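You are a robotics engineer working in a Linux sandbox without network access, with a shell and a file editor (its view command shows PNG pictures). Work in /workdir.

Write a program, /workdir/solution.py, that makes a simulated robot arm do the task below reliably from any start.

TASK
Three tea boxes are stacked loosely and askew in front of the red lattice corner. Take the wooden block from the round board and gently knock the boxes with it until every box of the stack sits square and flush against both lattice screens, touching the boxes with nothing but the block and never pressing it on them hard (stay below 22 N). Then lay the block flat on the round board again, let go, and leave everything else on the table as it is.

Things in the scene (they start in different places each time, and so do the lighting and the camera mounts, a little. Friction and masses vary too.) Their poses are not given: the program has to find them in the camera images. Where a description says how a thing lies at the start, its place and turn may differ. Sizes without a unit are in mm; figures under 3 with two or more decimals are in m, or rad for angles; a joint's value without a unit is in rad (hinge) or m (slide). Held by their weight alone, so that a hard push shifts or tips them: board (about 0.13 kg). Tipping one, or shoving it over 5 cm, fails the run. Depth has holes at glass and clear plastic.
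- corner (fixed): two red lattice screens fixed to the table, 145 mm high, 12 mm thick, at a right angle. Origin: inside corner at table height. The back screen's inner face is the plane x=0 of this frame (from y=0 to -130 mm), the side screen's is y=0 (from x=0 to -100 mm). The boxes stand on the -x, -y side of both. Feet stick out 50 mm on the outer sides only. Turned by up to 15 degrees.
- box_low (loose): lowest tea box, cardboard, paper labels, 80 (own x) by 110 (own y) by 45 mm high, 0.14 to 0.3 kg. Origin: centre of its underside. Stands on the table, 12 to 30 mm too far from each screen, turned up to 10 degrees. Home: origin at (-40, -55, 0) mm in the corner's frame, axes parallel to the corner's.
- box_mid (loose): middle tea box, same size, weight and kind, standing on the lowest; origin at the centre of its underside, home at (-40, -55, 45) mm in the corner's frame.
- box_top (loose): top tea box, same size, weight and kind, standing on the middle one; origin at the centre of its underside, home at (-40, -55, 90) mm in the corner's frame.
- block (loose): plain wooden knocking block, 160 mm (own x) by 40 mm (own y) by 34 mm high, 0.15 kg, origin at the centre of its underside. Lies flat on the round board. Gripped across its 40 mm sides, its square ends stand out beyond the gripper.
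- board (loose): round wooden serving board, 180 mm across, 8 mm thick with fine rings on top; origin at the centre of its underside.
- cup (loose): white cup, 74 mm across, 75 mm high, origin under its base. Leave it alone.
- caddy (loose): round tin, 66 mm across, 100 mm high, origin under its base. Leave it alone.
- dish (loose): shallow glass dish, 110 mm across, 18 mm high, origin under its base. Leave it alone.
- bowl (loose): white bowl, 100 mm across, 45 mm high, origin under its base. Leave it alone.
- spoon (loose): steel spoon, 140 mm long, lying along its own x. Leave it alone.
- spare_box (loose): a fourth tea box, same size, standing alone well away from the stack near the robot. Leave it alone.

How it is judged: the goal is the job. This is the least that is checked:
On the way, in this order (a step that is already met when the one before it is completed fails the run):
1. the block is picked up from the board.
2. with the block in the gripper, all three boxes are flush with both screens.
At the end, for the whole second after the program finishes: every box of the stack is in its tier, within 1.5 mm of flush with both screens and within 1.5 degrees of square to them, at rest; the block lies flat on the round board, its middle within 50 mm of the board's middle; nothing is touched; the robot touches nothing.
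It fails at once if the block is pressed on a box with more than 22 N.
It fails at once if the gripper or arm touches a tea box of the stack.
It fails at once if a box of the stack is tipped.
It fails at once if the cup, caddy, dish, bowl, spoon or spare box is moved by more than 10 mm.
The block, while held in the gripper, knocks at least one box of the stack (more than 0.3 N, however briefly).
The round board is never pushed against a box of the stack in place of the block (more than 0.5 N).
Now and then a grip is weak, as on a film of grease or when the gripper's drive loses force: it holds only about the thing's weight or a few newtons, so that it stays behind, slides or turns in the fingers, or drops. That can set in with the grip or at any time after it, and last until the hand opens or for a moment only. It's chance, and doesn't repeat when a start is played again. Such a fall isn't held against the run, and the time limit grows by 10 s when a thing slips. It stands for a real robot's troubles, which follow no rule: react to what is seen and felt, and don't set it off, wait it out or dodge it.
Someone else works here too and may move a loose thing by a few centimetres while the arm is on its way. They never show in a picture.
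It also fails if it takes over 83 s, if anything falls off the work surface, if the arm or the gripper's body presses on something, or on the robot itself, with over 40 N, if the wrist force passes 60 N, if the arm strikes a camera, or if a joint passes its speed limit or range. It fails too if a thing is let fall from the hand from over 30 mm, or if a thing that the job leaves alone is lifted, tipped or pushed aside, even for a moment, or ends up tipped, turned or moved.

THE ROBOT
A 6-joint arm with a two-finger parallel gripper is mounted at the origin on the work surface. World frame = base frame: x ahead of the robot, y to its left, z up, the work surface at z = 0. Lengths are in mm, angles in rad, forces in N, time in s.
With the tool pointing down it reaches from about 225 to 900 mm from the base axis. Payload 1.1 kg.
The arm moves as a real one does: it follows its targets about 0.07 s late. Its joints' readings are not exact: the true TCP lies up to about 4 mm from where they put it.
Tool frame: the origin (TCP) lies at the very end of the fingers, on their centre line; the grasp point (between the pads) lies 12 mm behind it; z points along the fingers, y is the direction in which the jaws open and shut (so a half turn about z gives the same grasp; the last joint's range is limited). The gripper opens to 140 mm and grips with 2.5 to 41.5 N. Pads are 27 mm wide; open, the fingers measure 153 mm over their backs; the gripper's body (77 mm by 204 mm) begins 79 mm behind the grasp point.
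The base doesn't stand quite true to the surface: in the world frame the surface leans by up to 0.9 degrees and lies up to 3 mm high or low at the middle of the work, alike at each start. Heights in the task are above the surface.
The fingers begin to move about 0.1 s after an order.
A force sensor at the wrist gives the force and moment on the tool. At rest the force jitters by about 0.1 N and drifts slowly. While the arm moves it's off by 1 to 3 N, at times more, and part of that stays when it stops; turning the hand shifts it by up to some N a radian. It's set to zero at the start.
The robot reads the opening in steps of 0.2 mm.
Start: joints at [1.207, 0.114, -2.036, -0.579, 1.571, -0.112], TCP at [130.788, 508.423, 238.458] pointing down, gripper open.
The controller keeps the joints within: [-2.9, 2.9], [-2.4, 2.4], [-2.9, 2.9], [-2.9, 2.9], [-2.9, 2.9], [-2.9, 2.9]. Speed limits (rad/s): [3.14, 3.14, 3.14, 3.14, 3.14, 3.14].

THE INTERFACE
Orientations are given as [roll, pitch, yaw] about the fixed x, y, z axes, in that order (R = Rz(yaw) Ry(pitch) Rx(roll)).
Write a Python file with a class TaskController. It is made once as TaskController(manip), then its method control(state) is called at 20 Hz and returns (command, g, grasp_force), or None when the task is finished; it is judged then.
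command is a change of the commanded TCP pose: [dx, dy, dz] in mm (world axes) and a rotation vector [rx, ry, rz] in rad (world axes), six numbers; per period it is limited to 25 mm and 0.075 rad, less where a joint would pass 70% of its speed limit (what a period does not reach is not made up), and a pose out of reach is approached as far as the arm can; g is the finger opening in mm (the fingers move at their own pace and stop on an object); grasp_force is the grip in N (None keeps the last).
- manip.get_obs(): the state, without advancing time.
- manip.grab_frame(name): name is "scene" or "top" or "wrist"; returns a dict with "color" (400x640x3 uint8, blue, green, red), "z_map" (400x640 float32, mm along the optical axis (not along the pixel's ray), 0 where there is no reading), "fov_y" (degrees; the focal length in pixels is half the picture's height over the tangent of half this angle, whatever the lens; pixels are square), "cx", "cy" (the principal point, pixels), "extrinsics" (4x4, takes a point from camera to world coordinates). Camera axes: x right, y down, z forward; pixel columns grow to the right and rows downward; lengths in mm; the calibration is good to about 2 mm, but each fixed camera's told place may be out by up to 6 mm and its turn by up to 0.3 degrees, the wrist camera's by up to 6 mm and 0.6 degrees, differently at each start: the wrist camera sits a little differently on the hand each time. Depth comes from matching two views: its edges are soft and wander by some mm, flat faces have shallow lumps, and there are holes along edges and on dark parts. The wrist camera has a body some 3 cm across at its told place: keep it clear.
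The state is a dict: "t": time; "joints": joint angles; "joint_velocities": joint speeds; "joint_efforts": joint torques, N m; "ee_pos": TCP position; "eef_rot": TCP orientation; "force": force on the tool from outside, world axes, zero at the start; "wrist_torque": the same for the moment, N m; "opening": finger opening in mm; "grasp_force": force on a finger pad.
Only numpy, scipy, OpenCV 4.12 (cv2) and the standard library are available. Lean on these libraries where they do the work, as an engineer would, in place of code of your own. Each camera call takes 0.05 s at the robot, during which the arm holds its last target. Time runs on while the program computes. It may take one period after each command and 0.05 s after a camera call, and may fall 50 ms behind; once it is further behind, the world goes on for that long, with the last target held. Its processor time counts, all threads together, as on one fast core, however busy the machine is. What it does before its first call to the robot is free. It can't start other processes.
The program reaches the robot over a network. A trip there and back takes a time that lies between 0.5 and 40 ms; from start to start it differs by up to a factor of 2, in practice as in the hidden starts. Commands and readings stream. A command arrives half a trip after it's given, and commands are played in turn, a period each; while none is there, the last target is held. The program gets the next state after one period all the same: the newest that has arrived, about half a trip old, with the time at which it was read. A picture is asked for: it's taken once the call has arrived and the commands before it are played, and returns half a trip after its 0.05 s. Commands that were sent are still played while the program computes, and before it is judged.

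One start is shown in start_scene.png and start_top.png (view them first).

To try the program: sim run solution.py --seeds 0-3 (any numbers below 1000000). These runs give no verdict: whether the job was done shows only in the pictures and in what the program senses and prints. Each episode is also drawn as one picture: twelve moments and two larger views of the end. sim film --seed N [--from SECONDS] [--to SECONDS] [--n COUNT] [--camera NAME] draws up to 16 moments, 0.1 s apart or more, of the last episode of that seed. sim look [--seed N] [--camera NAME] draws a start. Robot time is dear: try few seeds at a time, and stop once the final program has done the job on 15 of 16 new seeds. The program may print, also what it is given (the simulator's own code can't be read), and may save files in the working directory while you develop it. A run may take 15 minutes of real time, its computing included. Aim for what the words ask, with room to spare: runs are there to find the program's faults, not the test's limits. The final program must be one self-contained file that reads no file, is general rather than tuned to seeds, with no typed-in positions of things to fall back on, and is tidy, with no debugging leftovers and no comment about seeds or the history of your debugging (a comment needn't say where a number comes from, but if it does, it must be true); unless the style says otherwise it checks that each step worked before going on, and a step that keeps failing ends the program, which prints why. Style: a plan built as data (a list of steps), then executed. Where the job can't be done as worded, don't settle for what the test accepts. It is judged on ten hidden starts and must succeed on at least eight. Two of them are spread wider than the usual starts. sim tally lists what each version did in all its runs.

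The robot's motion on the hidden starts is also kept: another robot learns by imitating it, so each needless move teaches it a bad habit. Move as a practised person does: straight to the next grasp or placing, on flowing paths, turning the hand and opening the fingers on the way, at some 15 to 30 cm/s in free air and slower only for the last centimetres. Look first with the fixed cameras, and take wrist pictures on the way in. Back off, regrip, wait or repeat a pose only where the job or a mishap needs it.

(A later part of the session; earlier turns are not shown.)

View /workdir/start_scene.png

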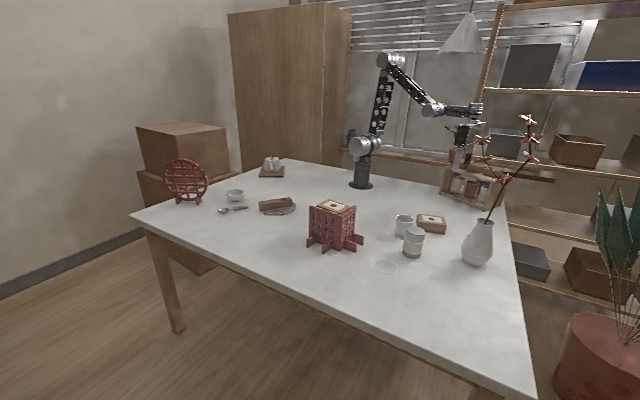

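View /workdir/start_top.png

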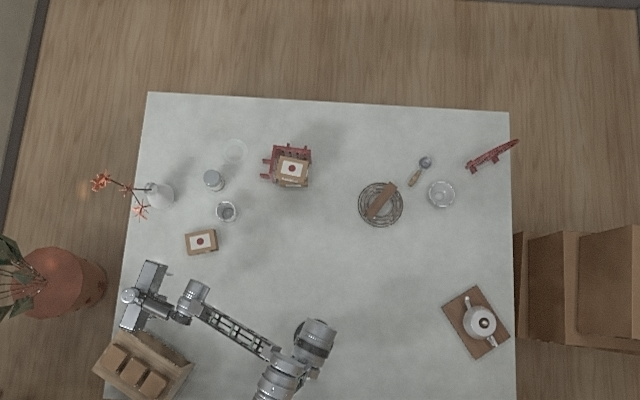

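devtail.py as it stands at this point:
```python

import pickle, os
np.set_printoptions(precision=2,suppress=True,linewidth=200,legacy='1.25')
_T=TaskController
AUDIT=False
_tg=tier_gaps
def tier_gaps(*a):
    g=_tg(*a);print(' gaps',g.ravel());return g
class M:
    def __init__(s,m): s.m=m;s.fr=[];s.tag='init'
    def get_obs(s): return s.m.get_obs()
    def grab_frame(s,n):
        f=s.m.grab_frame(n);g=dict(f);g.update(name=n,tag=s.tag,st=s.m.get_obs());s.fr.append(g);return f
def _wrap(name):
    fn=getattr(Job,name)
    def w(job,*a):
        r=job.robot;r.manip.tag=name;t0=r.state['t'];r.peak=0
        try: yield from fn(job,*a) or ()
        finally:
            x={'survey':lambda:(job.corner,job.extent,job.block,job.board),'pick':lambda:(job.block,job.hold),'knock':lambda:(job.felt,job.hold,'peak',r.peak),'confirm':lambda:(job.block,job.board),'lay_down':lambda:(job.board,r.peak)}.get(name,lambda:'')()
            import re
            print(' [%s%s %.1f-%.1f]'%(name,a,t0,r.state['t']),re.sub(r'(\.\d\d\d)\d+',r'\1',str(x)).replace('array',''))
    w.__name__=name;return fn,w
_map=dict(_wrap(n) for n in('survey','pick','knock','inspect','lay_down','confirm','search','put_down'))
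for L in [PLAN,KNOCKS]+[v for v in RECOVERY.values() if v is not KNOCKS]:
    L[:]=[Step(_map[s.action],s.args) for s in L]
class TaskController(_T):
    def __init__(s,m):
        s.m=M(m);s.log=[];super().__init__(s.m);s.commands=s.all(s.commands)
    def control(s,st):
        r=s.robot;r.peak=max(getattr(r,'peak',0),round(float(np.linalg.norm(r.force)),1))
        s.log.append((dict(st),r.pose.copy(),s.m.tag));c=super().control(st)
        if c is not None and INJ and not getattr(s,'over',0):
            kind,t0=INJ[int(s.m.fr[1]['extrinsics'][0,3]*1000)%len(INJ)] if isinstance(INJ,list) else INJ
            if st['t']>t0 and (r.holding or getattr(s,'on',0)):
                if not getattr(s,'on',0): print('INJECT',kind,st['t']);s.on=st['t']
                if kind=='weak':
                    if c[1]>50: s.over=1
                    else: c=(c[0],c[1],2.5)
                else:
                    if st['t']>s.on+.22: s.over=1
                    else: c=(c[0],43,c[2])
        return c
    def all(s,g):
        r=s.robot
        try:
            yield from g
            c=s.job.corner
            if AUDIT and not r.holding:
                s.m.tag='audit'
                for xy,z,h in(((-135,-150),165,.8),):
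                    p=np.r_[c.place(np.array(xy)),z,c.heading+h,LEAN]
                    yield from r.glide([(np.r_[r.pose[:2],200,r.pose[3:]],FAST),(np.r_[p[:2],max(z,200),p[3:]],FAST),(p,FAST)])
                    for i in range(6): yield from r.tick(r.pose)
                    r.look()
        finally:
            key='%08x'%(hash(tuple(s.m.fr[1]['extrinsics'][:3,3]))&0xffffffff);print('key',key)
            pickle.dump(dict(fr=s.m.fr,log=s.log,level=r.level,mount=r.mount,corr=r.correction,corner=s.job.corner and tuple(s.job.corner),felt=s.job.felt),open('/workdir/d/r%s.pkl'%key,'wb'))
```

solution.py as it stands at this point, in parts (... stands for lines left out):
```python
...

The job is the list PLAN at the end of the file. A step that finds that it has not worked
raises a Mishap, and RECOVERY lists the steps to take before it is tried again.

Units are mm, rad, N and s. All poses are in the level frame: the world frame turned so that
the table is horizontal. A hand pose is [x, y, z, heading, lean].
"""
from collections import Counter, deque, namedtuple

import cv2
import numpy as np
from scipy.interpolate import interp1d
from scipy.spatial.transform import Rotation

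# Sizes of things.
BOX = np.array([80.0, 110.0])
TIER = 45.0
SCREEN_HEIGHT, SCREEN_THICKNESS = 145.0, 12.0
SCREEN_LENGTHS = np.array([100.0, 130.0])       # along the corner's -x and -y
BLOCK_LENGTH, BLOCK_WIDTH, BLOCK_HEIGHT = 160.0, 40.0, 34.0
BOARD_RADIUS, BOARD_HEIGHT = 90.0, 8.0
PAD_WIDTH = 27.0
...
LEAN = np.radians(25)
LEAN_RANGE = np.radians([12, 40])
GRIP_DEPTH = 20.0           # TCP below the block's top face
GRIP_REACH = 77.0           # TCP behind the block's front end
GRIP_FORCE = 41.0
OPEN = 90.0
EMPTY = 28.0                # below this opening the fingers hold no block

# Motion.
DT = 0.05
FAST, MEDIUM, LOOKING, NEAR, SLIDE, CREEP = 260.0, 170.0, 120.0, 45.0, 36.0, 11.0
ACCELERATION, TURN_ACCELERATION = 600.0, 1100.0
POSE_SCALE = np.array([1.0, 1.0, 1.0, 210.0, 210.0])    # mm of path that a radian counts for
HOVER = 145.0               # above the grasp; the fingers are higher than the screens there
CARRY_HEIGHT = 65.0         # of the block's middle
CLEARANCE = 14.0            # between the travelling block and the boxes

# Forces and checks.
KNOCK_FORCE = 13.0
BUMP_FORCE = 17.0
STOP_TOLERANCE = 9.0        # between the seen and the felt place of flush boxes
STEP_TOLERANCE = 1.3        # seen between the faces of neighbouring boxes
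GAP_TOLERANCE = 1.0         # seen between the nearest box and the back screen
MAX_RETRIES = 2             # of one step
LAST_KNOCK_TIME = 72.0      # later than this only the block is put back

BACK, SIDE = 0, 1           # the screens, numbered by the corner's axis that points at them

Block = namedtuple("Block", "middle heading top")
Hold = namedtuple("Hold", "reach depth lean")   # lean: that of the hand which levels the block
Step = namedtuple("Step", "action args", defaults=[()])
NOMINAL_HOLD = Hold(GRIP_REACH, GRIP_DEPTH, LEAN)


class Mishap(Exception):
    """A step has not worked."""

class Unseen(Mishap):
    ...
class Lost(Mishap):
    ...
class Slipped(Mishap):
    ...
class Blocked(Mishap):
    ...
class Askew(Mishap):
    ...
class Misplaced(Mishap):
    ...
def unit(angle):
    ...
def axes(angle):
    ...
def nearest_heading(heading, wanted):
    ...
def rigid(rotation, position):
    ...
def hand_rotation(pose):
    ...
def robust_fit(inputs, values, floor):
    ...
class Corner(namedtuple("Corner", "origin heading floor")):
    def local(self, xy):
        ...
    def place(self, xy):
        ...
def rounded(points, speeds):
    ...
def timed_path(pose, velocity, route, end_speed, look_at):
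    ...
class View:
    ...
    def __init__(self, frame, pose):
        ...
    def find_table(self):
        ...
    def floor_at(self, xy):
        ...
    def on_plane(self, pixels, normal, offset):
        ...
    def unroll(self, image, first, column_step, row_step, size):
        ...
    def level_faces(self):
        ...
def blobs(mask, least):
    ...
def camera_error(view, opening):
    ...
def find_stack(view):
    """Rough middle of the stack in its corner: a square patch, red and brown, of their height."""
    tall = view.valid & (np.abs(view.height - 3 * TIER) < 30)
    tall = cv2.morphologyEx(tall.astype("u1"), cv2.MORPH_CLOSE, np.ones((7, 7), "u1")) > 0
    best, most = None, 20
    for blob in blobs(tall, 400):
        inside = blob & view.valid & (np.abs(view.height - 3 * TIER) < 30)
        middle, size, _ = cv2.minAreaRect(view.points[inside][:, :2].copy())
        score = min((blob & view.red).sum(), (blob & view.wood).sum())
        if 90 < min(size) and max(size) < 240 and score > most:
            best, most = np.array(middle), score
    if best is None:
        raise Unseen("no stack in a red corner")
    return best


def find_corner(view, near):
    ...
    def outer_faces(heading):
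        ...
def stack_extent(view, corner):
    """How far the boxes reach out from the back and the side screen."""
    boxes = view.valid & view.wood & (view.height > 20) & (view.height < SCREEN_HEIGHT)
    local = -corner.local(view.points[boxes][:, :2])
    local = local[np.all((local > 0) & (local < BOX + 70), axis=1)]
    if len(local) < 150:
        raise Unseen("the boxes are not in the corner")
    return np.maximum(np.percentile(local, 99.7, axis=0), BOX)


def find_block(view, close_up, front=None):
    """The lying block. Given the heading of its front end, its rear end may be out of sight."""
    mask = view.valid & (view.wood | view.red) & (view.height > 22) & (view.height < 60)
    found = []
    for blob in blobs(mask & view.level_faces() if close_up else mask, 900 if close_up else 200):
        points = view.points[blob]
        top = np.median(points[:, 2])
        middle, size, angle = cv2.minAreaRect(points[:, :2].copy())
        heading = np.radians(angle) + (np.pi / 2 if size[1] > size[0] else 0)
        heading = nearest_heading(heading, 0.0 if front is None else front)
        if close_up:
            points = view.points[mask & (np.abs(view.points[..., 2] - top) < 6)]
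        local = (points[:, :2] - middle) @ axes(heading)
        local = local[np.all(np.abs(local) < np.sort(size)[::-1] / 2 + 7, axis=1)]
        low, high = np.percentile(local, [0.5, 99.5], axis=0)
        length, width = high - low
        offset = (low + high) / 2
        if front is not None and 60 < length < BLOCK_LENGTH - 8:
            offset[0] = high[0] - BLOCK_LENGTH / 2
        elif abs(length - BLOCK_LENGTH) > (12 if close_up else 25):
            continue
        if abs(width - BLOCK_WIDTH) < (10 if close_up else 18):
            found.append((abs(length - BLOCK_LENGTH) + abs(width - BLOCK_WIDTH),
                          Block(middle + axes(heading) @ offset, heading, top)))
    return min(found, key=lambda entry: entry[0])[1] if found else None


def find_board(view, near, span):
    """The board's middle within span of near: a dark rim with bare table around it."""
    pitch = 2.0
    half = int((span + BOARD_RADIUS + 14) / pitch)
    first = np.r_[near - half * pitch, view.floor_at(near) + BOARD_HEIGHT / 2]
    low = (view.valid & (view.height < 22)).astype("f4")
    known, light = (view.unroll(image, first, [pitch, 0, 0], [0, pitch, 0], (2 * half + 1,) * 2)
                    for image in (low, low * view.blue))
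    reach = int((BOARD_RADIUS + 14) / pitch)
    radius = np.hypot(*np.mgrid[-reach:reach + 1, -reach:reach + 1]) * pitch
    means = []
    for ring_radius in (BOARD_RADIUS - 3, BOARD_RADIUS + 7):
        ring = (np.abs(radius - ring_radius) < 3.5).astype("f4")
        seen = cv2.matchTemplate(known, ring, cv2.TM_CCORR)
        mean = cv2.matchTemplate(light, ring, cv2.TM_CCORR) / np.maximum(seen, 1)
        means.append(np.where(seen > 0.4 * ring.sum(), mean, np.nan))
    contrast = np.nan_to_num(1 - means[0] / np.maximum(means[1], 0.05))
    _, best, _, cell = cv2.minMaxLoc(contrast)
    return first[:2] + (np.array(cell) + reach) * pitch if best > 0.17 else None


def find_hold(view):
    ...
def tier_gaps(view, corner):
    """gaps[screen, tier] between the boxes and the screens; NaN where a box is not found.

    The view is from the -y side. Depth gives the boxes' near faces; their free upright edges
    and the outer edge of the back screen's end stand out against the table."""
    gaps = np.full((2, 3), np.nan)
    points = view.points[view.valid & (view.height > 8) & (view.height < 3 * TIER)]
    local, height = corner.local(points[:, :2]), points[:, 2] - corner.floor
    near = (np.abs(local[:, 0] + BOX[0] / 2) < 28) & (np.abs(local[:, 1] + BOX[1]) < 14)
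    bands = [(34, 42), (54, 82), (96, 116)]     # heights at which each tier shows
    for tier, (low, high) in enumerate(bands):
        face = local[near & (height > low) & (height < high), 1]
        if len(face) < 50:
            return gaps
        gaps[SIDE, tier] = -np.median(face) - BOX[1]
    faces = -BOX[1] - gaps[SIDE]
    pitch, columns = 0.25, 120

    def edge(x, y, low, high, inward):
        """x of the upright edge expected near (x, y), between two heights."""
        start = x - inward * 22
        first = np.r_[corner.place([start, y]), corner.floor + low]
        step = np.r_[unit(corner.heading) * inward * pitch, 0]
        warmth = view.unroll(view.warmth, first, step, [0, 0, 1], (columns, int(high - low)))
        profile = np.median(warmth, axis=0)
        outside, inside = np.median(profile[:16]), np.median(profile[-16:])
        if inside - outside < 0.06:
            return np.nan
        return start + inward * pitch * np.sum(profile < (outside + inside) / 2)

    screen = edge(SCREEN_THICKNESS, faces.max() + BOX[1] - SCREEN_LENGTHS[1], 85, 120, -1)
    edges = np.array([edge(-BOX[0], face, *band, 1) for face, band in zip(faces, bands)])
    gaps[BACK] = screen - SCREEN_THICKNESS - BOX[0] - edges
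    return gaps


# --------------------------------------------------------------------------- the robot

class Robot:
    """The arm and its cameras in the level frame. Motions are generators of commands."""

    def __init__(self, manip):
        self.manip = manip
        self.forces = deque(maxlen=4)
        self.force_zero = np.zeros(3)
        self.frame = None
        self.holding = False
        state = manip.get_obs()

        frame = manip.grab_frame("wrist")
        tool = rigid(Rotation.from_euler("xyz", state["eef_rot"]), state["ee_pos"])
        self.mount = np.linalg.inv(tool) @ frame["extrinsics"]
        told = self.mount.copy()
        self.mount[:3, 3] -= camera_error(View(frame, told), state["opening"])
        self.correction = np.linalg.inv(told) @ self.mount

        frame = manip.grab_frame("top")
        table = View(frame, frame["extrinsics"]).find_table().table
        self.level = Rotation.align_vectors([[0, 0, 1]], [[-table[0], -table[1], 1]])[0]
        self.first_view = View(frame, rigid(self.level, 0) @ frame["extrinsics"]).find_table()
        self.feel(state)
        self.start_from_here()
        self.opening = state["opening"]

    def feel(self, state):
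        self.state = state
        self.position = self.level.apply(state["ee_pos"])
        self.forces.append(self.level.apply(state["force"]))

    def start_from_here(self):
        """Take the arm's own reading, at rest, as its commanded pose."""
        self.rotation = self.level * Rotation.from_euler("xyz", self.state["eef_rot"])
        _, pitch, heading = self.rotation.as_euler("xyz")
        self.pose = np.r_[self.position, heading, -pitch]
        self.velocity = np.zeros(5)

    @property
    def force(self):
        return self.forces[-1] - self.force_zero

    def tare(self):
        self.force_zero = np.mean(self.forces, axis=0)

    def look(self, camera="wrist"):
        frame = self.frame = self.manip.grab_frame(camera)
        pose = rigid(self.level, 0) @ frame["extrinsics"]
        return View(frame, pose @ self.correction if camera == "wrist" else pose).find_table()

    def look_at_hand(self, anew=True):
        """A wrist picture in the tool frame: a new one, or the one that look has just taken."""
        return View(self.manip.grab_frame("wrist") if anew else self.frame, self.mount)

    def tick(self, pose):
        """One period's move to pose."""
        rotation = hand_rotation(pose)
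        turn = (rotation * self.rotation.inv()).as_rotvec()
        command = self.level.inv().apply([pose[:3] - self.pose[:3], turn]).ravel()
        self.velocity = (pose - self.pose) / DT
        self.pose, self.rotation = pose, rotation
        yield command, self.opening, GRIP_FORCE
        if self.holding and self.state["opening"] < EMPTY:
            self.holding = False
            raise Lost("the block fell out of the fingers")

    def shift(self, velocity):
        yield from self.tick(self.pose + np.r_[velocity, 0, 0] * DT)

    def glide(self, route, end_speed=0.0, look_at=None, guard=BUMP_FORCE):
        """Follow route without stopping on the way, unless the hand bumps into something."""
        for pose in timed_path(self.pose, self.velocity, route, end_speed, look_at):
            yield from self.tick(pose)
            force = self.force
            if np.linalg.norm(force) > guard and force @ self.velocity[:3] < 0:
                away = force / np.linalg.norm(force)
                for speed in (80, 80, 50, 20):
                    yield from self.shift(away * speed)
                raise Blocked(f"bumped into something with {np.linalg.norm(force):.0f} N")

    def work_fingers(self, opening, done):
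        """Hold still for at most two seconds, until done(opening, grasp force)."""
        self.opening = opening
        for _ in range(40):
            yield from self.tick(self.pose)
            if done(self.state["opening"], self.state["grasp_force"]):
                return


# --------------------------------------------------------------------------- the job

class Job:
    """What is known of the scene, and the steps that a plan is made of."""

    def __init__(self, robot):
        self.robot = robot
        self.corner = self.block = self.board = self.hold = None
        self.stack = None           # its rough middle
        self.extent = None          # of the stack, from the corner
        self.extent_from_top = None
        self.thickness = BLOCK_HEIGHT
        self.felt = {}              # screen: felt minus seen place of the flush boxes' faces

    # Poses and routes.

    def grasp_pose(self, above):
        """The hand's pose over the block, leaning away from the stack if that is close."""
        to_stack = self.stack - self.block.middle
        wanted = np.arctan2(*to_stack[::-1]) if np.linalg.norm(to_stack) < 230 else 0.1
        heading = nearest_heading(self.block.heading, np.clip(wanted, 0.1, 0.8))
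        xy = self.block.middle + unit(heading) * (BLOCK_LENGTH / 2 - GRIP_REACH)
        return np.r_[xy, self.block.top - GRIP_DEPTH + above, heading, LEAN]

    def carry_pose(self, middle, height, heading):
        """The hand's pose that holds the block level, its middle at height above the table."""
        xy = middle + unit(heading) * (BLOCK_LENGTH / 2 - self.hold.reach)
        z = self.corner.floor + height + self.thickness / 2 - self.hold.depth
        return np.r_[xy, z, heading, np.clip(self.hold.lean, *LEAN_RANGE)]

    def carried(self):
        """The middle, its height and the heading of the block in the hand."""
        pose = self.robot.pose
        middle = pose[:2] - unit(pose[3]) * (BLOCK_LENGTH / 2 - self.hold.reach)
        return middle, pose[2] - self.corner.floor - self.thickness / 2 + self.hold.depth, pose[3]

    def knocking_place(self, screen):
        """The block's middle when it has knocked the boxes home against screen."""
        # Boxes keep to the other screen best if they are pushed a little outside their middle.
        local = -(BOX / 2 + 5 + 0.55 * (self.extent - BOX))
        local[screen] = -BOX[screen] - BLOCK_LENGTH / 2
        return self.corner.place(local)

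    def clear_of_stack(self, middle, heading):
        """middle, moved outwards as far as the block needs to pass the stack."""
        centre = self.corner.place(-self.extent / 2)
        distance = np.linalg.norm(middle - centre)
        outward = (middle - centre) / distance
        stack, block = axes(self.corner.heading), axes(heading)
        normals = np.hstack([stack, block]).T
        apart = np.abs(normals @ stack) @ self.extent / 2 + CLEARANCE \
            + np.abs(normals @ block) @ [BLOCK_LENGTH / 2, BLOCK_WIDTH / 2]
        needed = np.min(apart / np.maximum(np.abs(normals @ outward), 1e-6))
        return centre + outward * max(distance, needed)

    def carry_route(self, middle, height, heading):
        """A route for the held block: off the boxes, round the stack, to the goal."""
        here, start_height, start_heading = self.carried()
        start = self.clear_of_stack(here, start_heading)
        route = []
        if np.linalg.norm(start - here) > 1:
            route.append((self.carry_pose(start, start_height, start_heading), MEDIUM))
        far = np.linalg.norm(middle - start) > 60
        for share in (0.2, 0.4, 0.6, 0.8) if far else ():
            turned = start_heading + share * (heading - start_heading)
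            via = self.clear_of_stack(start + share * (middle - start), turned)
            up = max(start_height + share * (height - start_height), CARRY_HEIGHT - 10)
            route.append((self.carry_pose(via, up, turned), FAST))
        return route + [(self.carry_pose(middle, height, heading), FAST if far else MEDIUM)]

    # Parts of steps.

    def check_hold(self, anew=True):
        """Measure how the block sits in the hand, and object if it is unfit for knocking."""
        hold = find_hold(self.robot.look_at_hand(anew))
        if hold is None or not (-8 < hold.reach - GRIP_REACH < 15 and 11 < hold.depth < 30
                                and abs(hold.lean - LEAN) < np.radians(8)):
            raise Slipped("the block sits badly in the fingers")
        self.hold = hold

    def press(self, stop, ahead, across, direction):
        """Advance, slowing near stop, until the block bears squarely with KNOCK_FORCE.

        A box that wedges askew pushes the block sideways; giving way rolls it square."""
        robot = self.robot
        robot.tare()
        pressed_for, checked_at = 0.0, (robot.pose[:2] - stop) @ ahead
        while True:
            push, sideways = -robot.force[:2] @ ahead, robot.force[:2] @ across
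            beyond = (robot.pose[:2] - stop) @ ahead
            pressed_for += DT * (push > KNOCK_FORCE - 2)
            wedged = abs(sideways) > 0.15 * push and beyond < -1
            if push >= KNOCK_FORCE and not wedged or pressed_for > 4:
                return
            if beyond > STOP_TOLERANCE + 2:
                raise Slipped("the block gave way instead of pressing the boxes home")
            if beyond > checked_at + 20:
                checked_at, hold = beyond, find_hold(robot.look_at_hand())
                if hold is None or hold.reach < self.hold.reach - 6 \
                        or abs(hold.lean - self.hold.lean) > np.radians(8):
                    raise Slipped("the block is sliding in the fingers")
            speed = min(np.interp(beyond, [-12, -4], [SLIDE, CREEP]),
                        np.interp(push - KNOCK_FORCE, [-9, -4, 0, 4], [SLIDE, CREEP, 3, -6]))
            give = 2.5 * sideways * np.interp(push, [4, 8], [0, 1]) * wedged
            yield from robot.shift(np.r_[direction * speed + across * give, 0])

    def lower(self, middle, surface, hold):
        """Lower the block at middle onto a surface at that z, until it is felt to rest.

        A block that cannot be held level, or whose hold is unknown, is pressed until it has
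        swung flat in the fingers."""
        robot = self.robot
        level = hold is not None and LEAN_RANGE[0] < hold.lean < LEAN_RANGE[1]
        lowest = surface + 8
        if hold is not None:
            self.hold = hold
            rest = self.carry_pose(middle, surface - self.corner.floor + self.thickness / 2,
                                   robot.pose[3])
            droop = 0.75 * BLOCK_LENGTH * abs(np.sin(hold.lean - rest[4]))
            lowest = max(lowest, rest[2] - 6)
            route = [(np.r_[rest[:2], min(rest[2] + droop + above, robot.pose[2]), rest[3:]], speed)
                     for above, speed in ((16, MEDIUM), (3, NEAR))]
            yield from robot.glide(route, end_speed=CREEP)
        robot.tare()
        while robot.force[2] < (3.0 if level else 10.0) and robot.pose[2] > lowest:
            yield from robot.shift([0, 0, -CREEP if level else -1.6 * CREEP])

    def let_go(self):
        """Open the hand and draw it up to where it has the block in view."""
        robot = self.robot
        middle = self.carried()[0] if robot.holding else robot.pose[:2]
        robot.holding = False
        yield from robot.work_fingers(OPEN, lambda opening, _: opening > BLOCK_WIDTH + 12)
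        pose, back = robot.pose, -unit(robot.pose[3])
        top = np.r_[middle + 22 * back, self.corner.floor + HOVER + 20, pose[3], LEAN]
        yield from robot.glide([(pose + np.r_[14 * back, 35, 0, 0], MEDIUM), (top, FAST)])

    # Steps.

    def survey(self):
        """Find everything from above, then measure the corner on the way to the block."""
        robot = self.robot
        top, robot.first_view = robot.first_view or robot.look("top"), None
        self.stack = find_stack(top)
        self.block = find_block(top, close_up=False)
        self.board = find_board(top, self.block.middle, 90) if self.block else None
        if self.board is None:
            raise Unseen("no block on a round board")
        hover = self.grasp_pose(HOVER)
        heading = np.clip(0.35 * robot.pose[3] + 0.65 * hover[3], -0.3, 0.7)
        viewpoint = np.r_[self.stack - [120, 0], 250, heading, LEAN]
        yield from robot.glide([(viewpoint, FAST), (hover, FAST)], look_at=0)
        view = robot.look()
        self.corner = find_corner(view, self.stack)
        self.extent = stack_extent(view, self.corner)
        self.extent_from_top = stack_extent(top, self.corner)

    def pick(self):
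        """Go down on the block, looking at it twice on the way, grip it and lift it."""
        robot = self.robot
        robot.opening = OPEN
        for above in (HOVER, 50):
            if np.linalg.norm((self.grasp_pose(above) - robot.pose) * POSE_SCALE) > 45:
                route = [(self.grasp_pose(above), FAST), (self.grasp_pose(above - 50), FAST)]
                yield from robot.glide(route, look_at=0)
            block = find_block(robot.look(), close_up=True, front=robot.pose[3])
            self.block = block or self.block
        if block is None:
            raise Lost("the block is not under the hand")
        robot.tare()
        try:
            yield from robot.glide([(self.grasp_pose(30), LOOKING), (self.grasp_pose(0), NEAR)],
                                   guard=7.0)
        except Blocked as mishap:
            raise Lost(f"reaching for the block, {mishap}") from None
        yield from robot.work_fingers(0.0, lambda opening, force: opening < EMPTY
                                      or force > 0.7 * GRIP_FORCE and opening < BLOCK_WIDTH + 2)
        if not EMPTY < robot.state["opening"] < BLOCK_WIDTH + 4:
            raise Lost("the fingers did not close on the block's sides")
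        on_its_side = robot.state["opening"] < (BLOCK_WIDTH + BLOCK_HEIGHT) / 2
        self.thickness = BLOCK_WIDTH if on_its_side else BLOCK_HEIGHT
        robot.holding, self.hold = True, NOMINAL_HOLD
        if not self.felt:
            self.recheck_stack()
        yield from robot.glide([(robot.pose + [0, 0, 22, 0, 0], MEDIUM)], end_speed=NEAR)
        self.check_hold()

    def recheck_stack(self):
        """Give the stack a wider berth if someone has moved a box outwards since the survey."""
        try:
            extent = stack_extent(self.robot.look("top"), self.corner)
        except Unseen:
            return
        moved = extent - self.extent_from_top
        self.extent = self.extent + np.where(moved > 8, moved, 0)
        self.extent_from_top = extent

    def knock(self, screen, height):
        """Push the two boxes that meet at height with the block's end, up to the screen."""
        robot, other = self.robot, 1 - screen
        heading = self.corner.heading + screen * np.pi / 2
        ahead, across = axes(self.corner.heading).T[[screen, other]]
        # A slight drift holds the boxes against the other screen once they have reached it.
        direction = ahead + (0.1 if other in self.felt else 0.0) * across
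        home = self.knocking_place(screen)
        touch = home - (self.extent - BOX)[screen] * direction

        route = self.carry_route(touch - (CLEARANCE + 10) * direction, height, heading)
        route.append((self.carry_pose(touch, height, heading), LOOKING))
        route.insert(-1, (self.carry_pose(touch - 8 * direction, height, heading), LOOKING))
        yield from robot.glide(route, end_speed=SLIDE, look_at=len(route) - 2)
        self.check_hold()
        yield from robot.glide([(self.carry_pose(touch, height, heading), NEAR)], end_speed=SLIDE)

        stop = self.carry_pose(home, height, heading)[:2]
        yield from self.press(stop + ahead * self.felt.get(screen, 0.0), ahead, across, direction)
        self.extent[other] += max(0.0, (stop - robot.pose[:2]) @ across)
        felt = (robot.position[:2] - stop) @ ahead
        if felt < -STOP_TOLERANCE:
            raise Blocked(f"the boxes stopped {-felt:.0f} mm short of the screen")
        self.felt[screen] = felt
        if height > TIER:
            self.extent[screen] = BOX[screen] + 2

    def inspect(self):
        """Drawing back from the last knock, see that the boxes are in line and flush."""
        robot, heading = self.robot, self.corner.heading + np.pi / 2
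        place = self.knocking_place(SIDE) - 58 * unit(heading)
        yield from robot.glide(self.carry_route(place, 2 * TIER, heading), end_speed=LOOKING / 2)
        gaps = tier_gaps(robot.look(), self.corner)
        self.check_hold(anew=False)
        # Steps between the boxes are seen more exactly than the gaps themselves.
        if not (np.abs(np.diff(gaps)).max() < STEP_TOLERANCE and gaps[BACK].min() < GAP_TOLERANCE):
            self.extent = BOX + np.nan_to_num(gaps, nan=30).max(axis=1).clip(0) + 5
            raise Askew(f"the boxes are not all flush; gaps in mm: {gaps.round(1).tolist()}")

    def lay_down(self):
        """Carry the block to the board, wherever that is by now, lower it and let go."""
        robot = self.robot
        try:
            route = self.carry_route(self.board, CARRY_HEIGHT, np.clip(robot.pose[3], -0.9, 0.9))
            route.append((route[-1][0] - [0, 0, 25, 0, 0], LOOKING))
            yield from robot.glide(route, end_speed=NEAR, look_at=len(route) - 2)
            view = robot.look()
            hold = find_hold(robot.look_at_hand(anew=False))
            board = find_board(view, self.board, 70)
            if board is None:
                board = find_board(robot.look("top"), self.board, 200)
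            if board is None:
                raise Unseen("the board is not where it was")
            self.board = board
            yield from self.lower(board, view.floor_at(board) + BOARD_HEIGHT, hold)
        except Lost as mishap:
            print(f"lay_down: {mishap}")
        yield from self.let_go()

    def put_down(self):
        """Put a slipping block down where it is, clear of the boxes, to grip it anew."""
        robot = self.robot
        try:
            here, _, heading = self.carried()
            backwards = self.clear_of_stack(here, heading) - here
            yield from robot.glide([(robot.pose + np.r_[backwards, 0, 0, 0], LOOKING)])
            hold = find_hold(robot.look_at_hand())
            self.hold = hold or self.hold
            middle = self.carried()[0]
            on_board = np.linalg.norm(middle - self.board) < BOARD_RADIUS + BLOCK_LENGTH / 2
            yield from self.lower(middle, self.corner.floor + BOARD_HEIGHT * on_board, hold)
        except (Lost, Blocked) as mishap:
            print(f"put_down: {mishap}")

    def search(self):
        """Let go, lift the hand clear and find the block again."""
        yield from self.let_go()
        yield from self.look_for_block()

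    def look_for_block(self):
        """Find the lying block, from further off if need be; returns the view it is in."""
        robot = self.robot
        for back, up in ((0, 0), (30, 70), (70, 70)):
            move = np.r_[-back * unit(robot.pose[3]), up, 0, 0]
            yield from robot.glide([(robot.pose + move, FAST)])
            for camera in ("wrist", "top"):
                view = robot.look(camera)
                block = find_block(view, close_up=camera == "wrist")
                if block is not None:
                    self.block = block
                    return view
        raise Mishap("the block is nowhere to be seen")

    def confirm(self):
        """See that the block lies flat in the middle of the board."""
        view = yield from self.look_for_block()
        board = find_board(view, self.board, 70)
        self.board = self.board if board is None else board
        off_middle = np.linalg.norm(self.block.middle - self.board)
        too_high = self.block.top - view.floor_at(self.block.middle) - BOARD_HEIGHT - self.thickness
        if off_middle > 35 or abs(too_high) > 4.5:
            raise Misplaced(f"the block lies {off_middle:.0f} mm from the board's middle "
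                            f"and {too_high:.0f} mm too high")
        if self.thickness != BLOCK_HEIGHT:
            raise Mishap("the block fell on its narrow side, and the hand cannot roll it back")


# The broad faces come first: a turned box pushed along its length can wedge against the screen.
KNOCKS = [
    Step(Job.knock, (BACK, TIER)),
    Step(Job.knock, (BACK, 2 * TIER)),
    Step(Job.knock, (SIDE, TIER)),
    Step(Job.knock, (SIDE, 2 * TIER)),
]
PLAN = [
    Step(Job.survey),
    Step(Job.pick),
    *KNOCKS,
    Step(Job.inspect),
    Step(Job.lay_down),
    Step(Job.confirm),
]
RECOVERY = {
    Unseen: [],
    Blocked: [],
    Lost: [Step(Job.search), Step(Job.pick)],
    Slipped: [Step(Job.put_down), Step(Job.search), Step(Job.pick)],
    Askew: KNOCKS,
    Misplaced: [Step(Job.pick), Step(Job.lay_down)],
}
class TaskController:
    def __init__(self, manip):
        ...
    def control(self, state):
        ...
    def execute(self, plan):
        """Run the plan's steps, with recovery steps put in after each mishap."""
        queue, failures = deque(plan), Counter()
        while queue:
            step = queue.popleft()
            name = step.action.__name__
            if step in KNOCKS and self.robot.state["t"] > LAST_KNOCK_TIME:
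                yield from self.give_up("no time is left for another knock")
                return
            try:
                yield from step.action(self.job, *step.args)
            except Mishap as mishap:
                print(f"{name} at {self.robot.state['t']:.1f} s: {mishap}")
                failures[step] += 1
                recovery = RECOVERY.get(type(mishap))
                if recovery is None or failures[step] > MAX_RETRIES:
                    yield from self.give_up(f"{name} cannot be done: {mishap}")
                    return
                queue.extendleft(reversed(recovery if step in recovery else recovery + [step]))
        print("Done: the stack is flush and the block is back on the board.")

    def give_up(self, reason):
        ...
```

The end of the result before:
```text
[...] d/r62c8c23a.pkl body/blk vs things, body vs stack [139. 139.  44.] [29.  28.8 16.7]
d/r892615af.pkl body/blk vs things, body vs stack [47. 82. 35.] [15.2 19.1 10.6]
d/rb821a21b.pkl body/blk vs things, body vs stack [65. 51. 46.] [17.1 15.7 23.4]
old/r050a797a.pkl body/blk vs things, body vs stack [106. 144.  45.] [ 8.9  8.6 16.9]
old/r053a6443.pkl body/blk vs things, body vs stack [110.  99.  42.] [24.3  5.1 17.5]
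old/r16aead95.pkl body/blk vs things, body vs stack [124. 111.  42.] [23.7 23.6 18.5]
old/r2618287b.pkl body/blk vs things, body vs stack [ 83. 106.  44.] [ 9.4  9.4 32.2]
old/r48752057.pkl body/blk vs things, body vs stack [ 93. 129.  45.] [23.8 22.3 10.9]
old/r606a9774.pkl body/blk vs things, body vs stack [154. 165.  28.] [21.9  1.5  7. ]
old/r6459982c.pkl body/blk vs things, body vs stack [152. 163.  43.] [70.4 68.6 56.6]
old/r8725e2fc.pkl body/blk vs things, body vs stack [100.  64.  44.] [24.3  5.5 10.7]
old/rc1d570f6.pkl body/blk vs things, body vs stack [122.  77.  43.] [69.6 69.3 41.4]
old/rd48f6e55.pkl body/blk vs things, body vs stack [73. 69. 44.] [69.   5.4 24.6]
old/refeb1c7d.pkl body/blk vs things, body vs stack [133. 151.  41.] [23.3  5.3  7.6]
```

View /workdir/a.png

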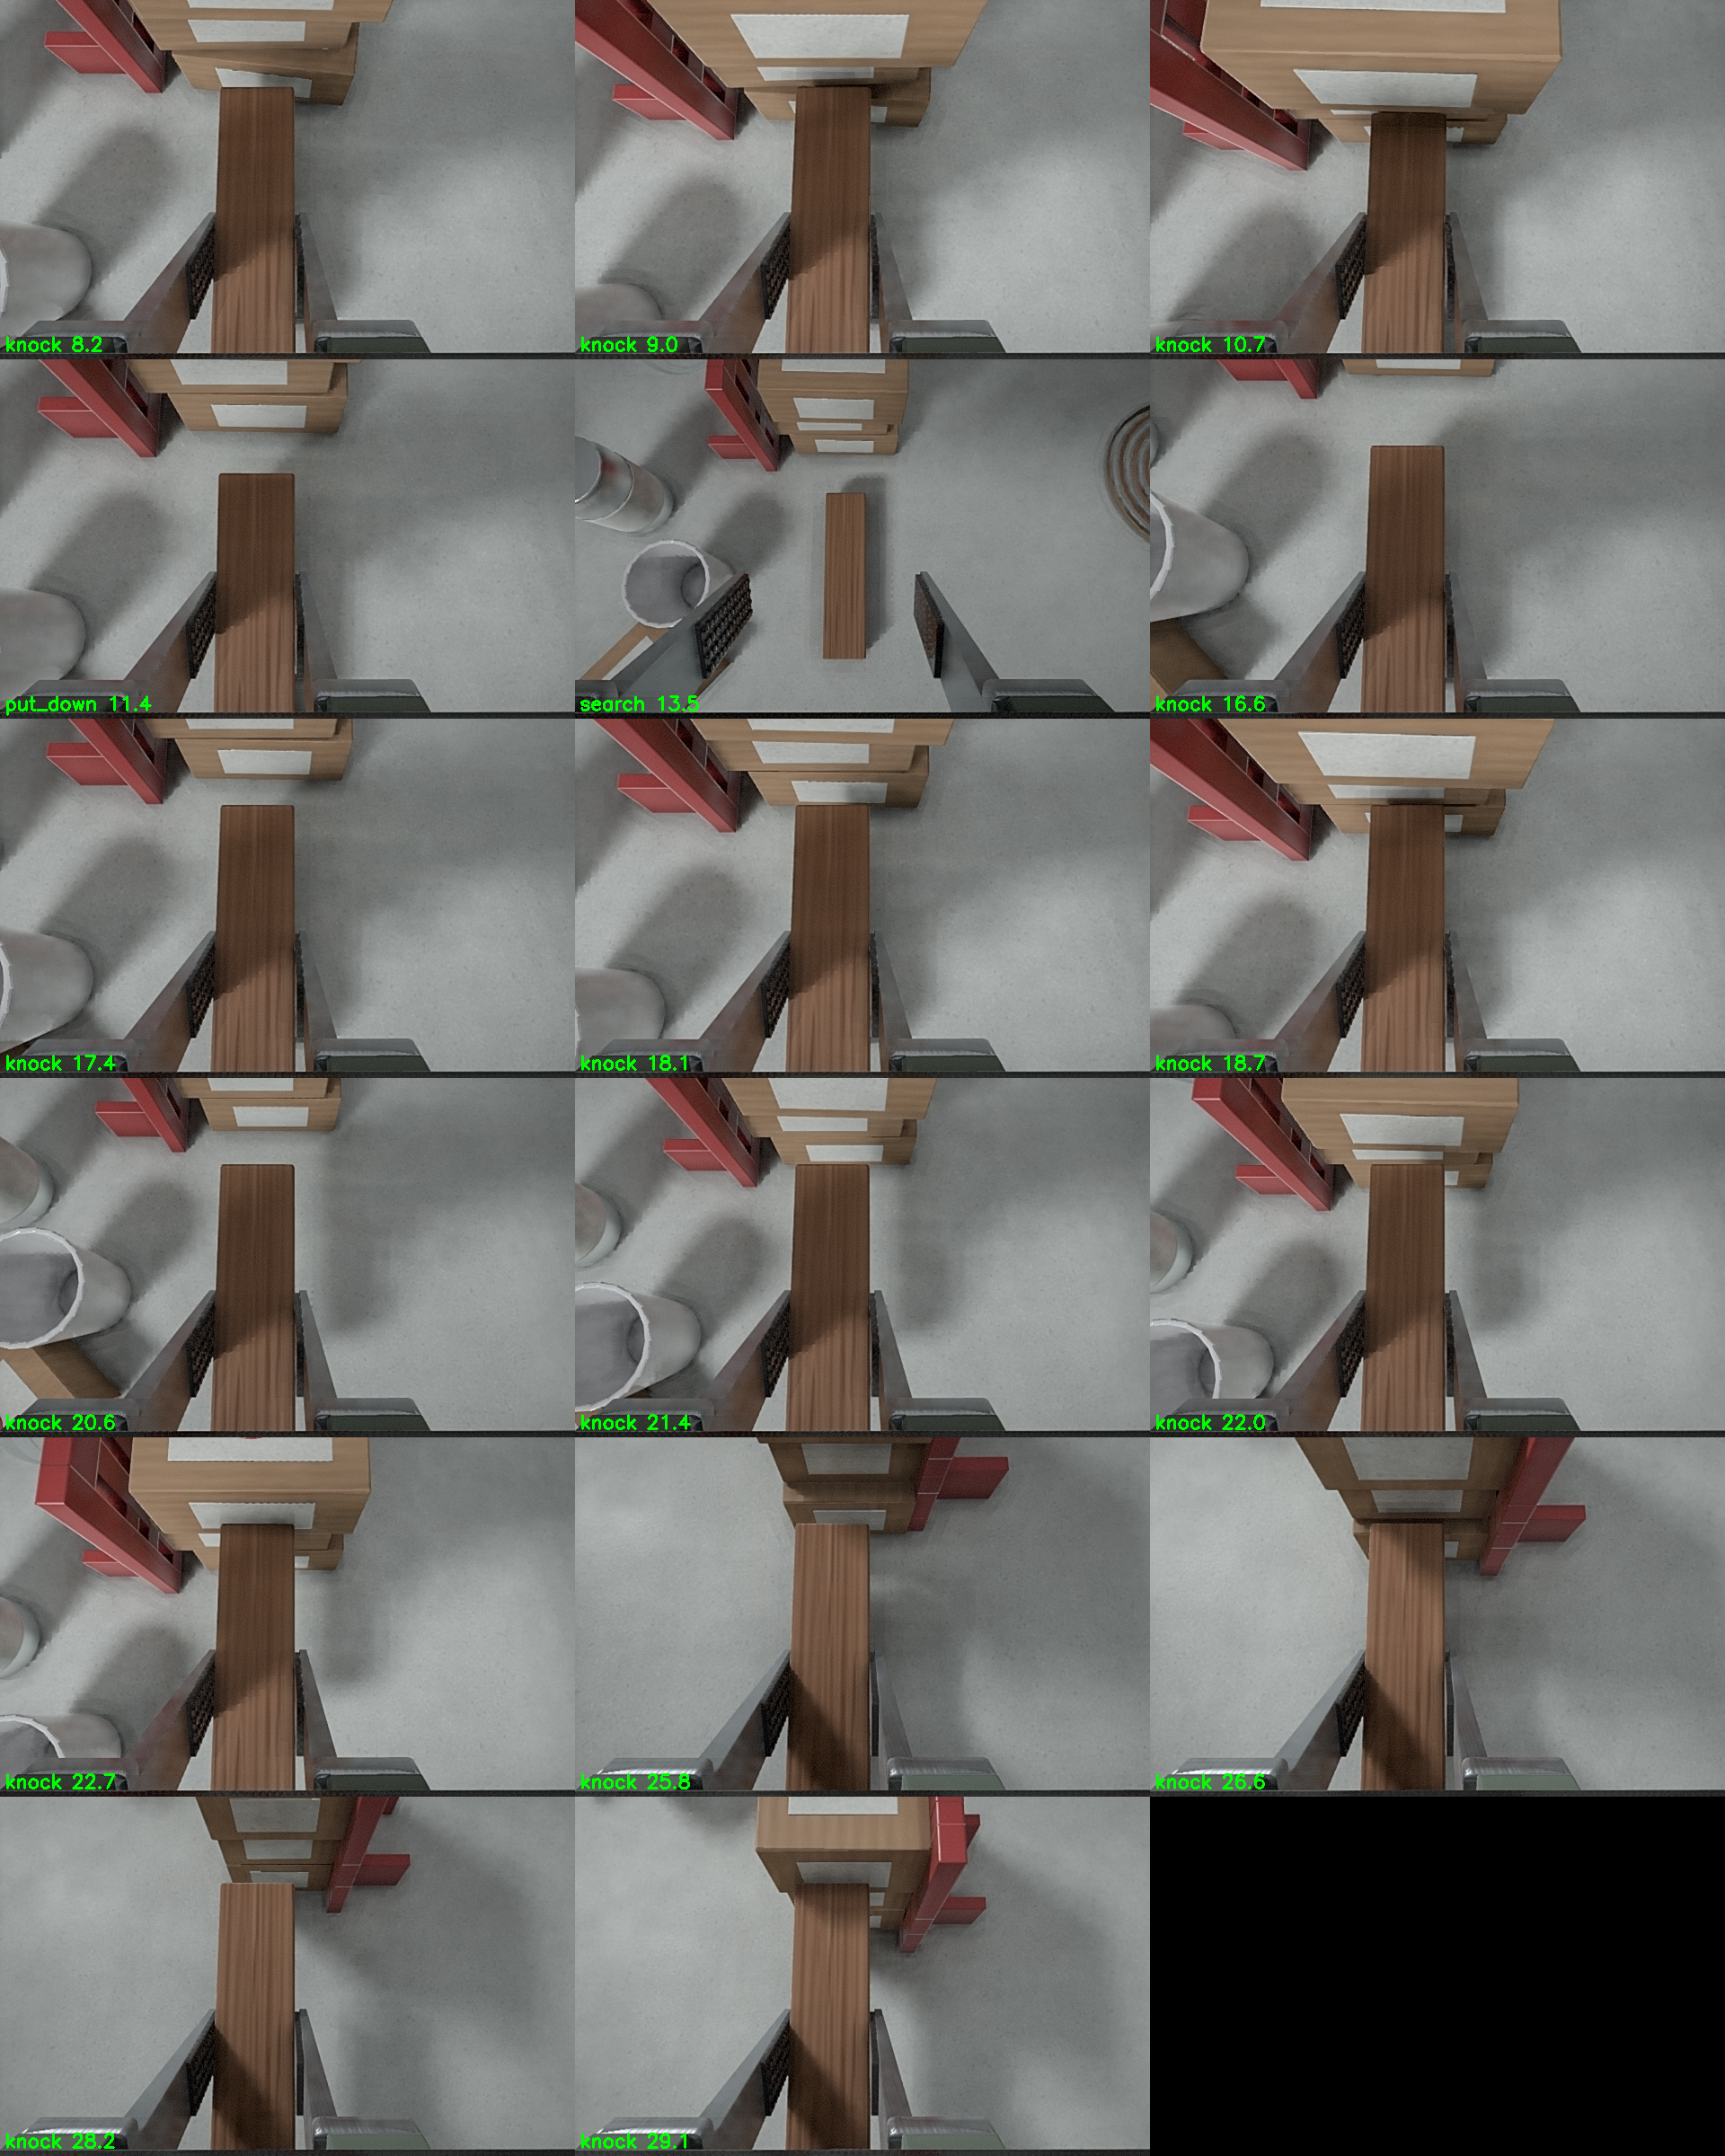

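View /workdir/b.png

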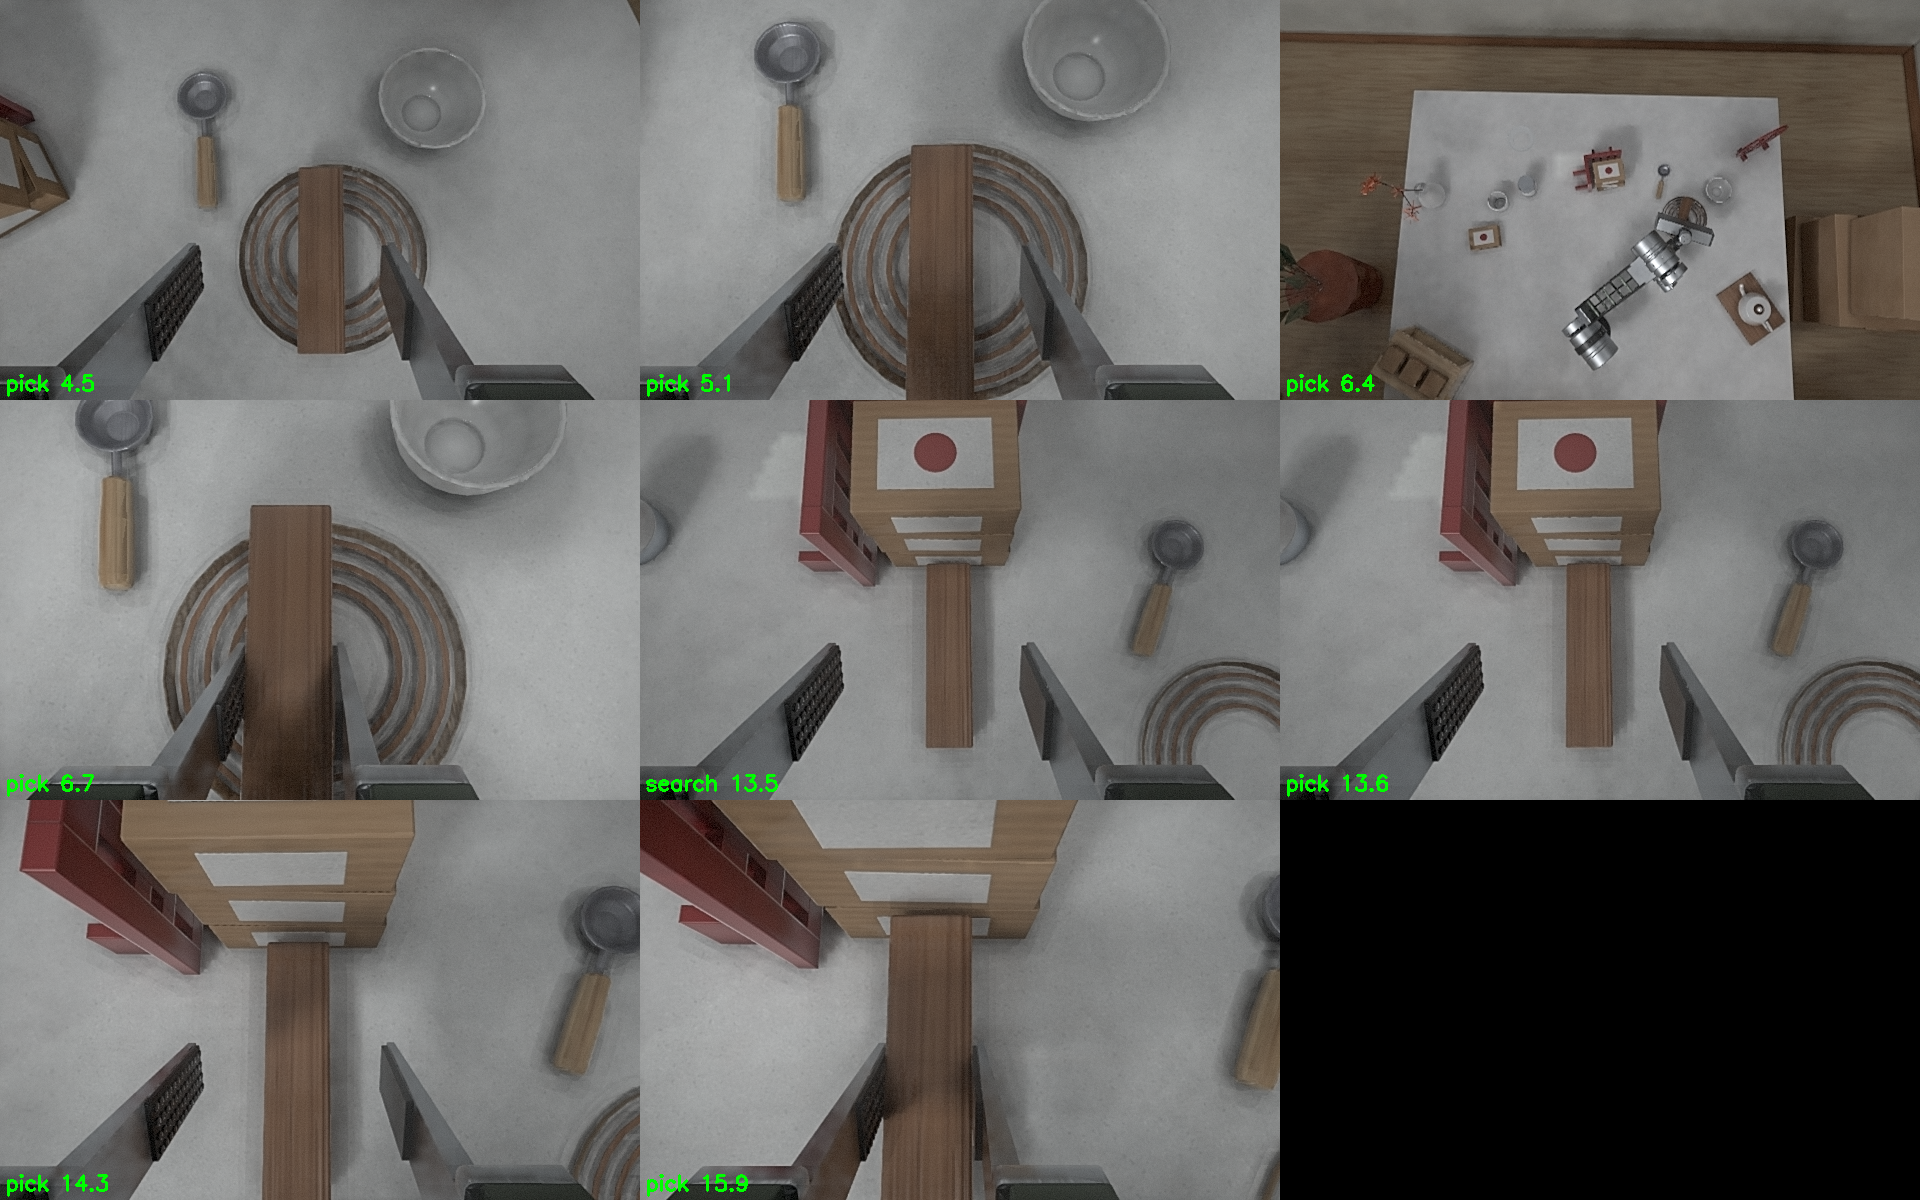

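```bash
cd /workdir; python3 - <<'E'
s=open('solution.py').read()
def rep(a,b):
    global s
    assert s.count(a)==1,a
    s=s.replace(a,b)
def between(a,b,new):
    global s
    i=s.index(a);j=s.index(b,i);s=s[:i]+new+s[j:]
between("    def clear_of_stack","    def carry_route",'''    def clear_of_stack(self, middle, heading):
        """The block's middle, moved outwards as far as block and gripper need to pass the stack."""
        centre = self.corner.place(-self.extent / 2)
        distance = np.linalg.norm(middle - centre)
        outward = (middle - centre) / distance
        stack, hand = axes(self.corner.heading), axes(heading)
        normals = np.hstack([stack, hand]).T
        normals *= np.copysign(1, normals @ outward)[:, None]
        for ahead, half_size, margin in FOOTPRINTS:
            apart = np.abs(normals @ stack) @ self.extent / 2 + margin \\
                + np.abs(normals @ hand) @ half_size - ahead * normals @ unit(heading)
            distance = max(distance, np.min(apart / np.maximum(normals @ outward, 1e-6)))
        return centre + outward * distance

    def way_out(self):
        """The change of pose that takes the held block clear of the stack."""
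        middle, _, heading = self.carried()
        return np.r_[self.clear_of_stack(middle, heading) - middle, 0, 0, 0]

''')
rep("CLEARANCE = 14.0            # between the travelling block and the boxes\n",'''CLEARANCE = 14.0            # between the travelling block and the boxes
# What must pass the stack: (middle ahead of the block's, half length and width, margin).
FOOTPRINTS = [
    (0.0, (BLOCK_LENGTH / 2, BLOCK_WIDTH / 2), CLEARANCE),
    (-38.0, (38.0, 102.0), 30.0),       # the low part of the gripper's body
]
''')
rep("CARRY_HEIGHT = 65.0","CARRY_HEIGHT = 68.0")
rep("CARRY_HEIGHT - 10)","CARRY_HEIGHT)")
rep("LAST_KNOCK_TIME = 72.0","LAST_KNOCK_TIME = 70.0")
rep('''        if not self.felt:
            self.recheck_stack()
        yield from robot.glide([(robot.pose + [0, 0, 22, 0, 0], MEDIUM)], end_speed=NEAR)
''','''        if self.top_view is not None:
            self.recheck_stack()
        clear = robot.pose + self.way_out()     # a box may overhang a block that was dropped
        route = [(clear + [0, 0, up, 0, 0], MEDIUM) for up in (4, 25)]
        yield from robot.glide(route, end_speed=NEAR)
''')
between("    def recheck_stack","    def knock(","")
rep("    def press(",'''    def recheck_stack(self):
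        """Give the stack a wider berth if someone has moved a box outwards since the overview."""
        before, self.top_view = self.top_view, None
        with suppress(Unseen):
            moved = stack_extent(self.robot.look("top"), self.corner) \\
                - stack_extent(before, self.corner)
            self.extent = self.extent + np.where(moved > 8, moved, 0)

    def press(''')
rep("namedtuple\n\nimport","namedtuple\nfrom contextlib import suppress\n\nimport")
rep("        self.extent_from_top = None\n","        self.top_view = None        # the first one, kept until the block is gripped\n        self.view_height = 250.0\n")
between("    def survey","    def pick",'''    def overview(self):
        """Find the stack, the block and the board with the top camera."""
        view = self.top_view = self.robot.look("top")
        self.stack = find_stack(view)
        self.block = find_block(view, close_up=False)
        if self.block is None:
            raise Unseen("no block on the table")
        board = find_board(view, self.block.middle, 90)
        self.board = self.block.middle if board is None else board

    def survey(self):
        """Measure the corner and the boxes with the wrist camera, on the way to the block."""
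        robot, hover = self.robot, self.grasp_pose(HOVER)
        heading = np.clip(0.35 * robot.pose[3] + 0.65 * hover[3], -0.3, 0.7)
        viewpoint = np.r_[self.stack - [120, 0], self.view_height, heading, LEAN]
        self.view_height += 50      # another try looks from further up
        yield from robot.glide([(viewpoint, FAST), (hover, FAST)], look_at=0)
        view = robot.look()
        self.corner = find_corner(view, self.stack)
        self.extent = stack_extent(view, self.corner)

''')
rep('''            here, _, heading = self.carried()
            backwards = self.clear_of_stack(here, heading) - here
            yield from robot.glide([(robot.pose + np.r_[backwards, 0, 0, 0], LOOKING)])
''','''            yield from robot.glide([(robot.pose + self.way_out(), LOOKING)])
''')
rep('''        self.first_view = View(frame, rigid(self.level, 0) @ frame["extrinsics"]).find_table()
''','')
rep("    Step(Job.survey),","    Step(Job.overview),\n    Step(Job.survey),")
rep("yield from step.action(self.job, *step.args)","yield from step.action(self.job, *step.args) or ()")
rep('''        self.start_from_here()
        self.opening = state["opening"]
''','''        self.opening = state["opening"]
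        self.rotation = self.level * Rotation.from_euler("xyz", state["eef_rot"])
        _, pitch, heading = self.rotation.as_euler("xyz")
        self.pose = np.r_[self.position, heading, -pitch]       # as commanded
        self.velocity = np.zeros(5)
''')
between("    def start_from_here","    @property","")
open('solution.py','w').write(s)
E
sed -i "s/for n in('survey'/for n in('overview','survey'/" devtail.py
cat > mg.py <<'E'
import pickle,glob,sys
import solution as S
from solution import *
np.set_printoptions(precision=1,suppress=True,linewidth=200,legacy='1.25')
src=open('solution.py').read()
src=src.replace("    _, best, _, cell = cv2.minMaxLoc(contrast)","    _, best, _, cell = cv2.minMaxLoc(contrast);print('brd %.2f'%best,end=' ')")
src=src.replace("    if best is None:\n","    print('stk',most,end=' ')\n    if best is None:\n")
src=src.replace("            found.append(","            print('blk %.0f %.0f %d'%(length,width,len(local)),end=' ');found.append(")
src=src.replace('    if len(local) < 150:','    print("n",len(local),end=" ")\n    if len(local) < 150:')
exec(src)
for fn in sorted(sum([glob.glob(a) for a in sys.argv[1:]],[])):
    d=pickle.load(open(fn,'rb'));L=rigid(d['level'],0);c=Corner(*d['corner']);T=[f for f in d['fr'] if f['name']=='top']
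    V=[View(f,L@f['extrinsics']).find_table() for f in T];v=V[0]
    find_stack(v);b=find_block(v,False);bd=find_board(v,b.middle,90)
    if len(V)>1: print(stack_extent([w for w,f in zip(V,T) if f['tag']=='pick'][0],c)-stack_extent(v,c),end=' ')
    for f in d['fr']:
        if f['tag'] in('lay_down','confirm'): find_board(View(f,L@f['extrinsics']@d['corr']).find_table(),bd,70)
    print()
E
python3 mg.py 'd/r*.pkl' 'old/r*.pkl'
```

```text
stk 306 blk 157 42 411 brd 0.33 n 398 n 426 [-3.2  1. ] brd 0.56 brd 0.50 
stk 381 blk 152 39 384 brd 0.27 n 404 n 396 [-3.3 -1.4] brd 0.56 brd 0.53 
stk 362 blk 160 49 441 brd 0.31 n 455 n 414 [-1.   0.1] brd 0.67 brd 0.65 
stk 341 blk 153 47 407 brd 0.28 n 365 n 363 [-0.4 -1.7] brd 0.56 brd 0.57 
stk 399 blk 153 39 390 brd 0.28 brd 0.56 brd 0.53 
stk 302 blk 154 43 402 brd 0.29 brd 0.50 brd 0.49 
stk 359 blk 158 46 423 brd 0.31 brd 0.49 brd 0.49 
stk 384 blk 154 50 412 brd 0.34 
stk 315 blk 155 43 408 brd 0.29 brd 0.52 brd 0.55 
stk 360 blk 153 43 399 brd 0.30 n 540 n 567 [-5.6 -0.4] brd 0.52 brd 0.53 
stk 308 blk 161 46 444 brd 0.27 
stk 295 blk 158 46 413 brd 0.26 brd 0.50 brd 0.51 
stk 316 blk 161 39 367 brd 0.27 
stk 352 blk 158 44 391 brd 0.30 
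stk 304 blk 160 42 389 brd 0.30 brd 0.57 brd 0.57
```

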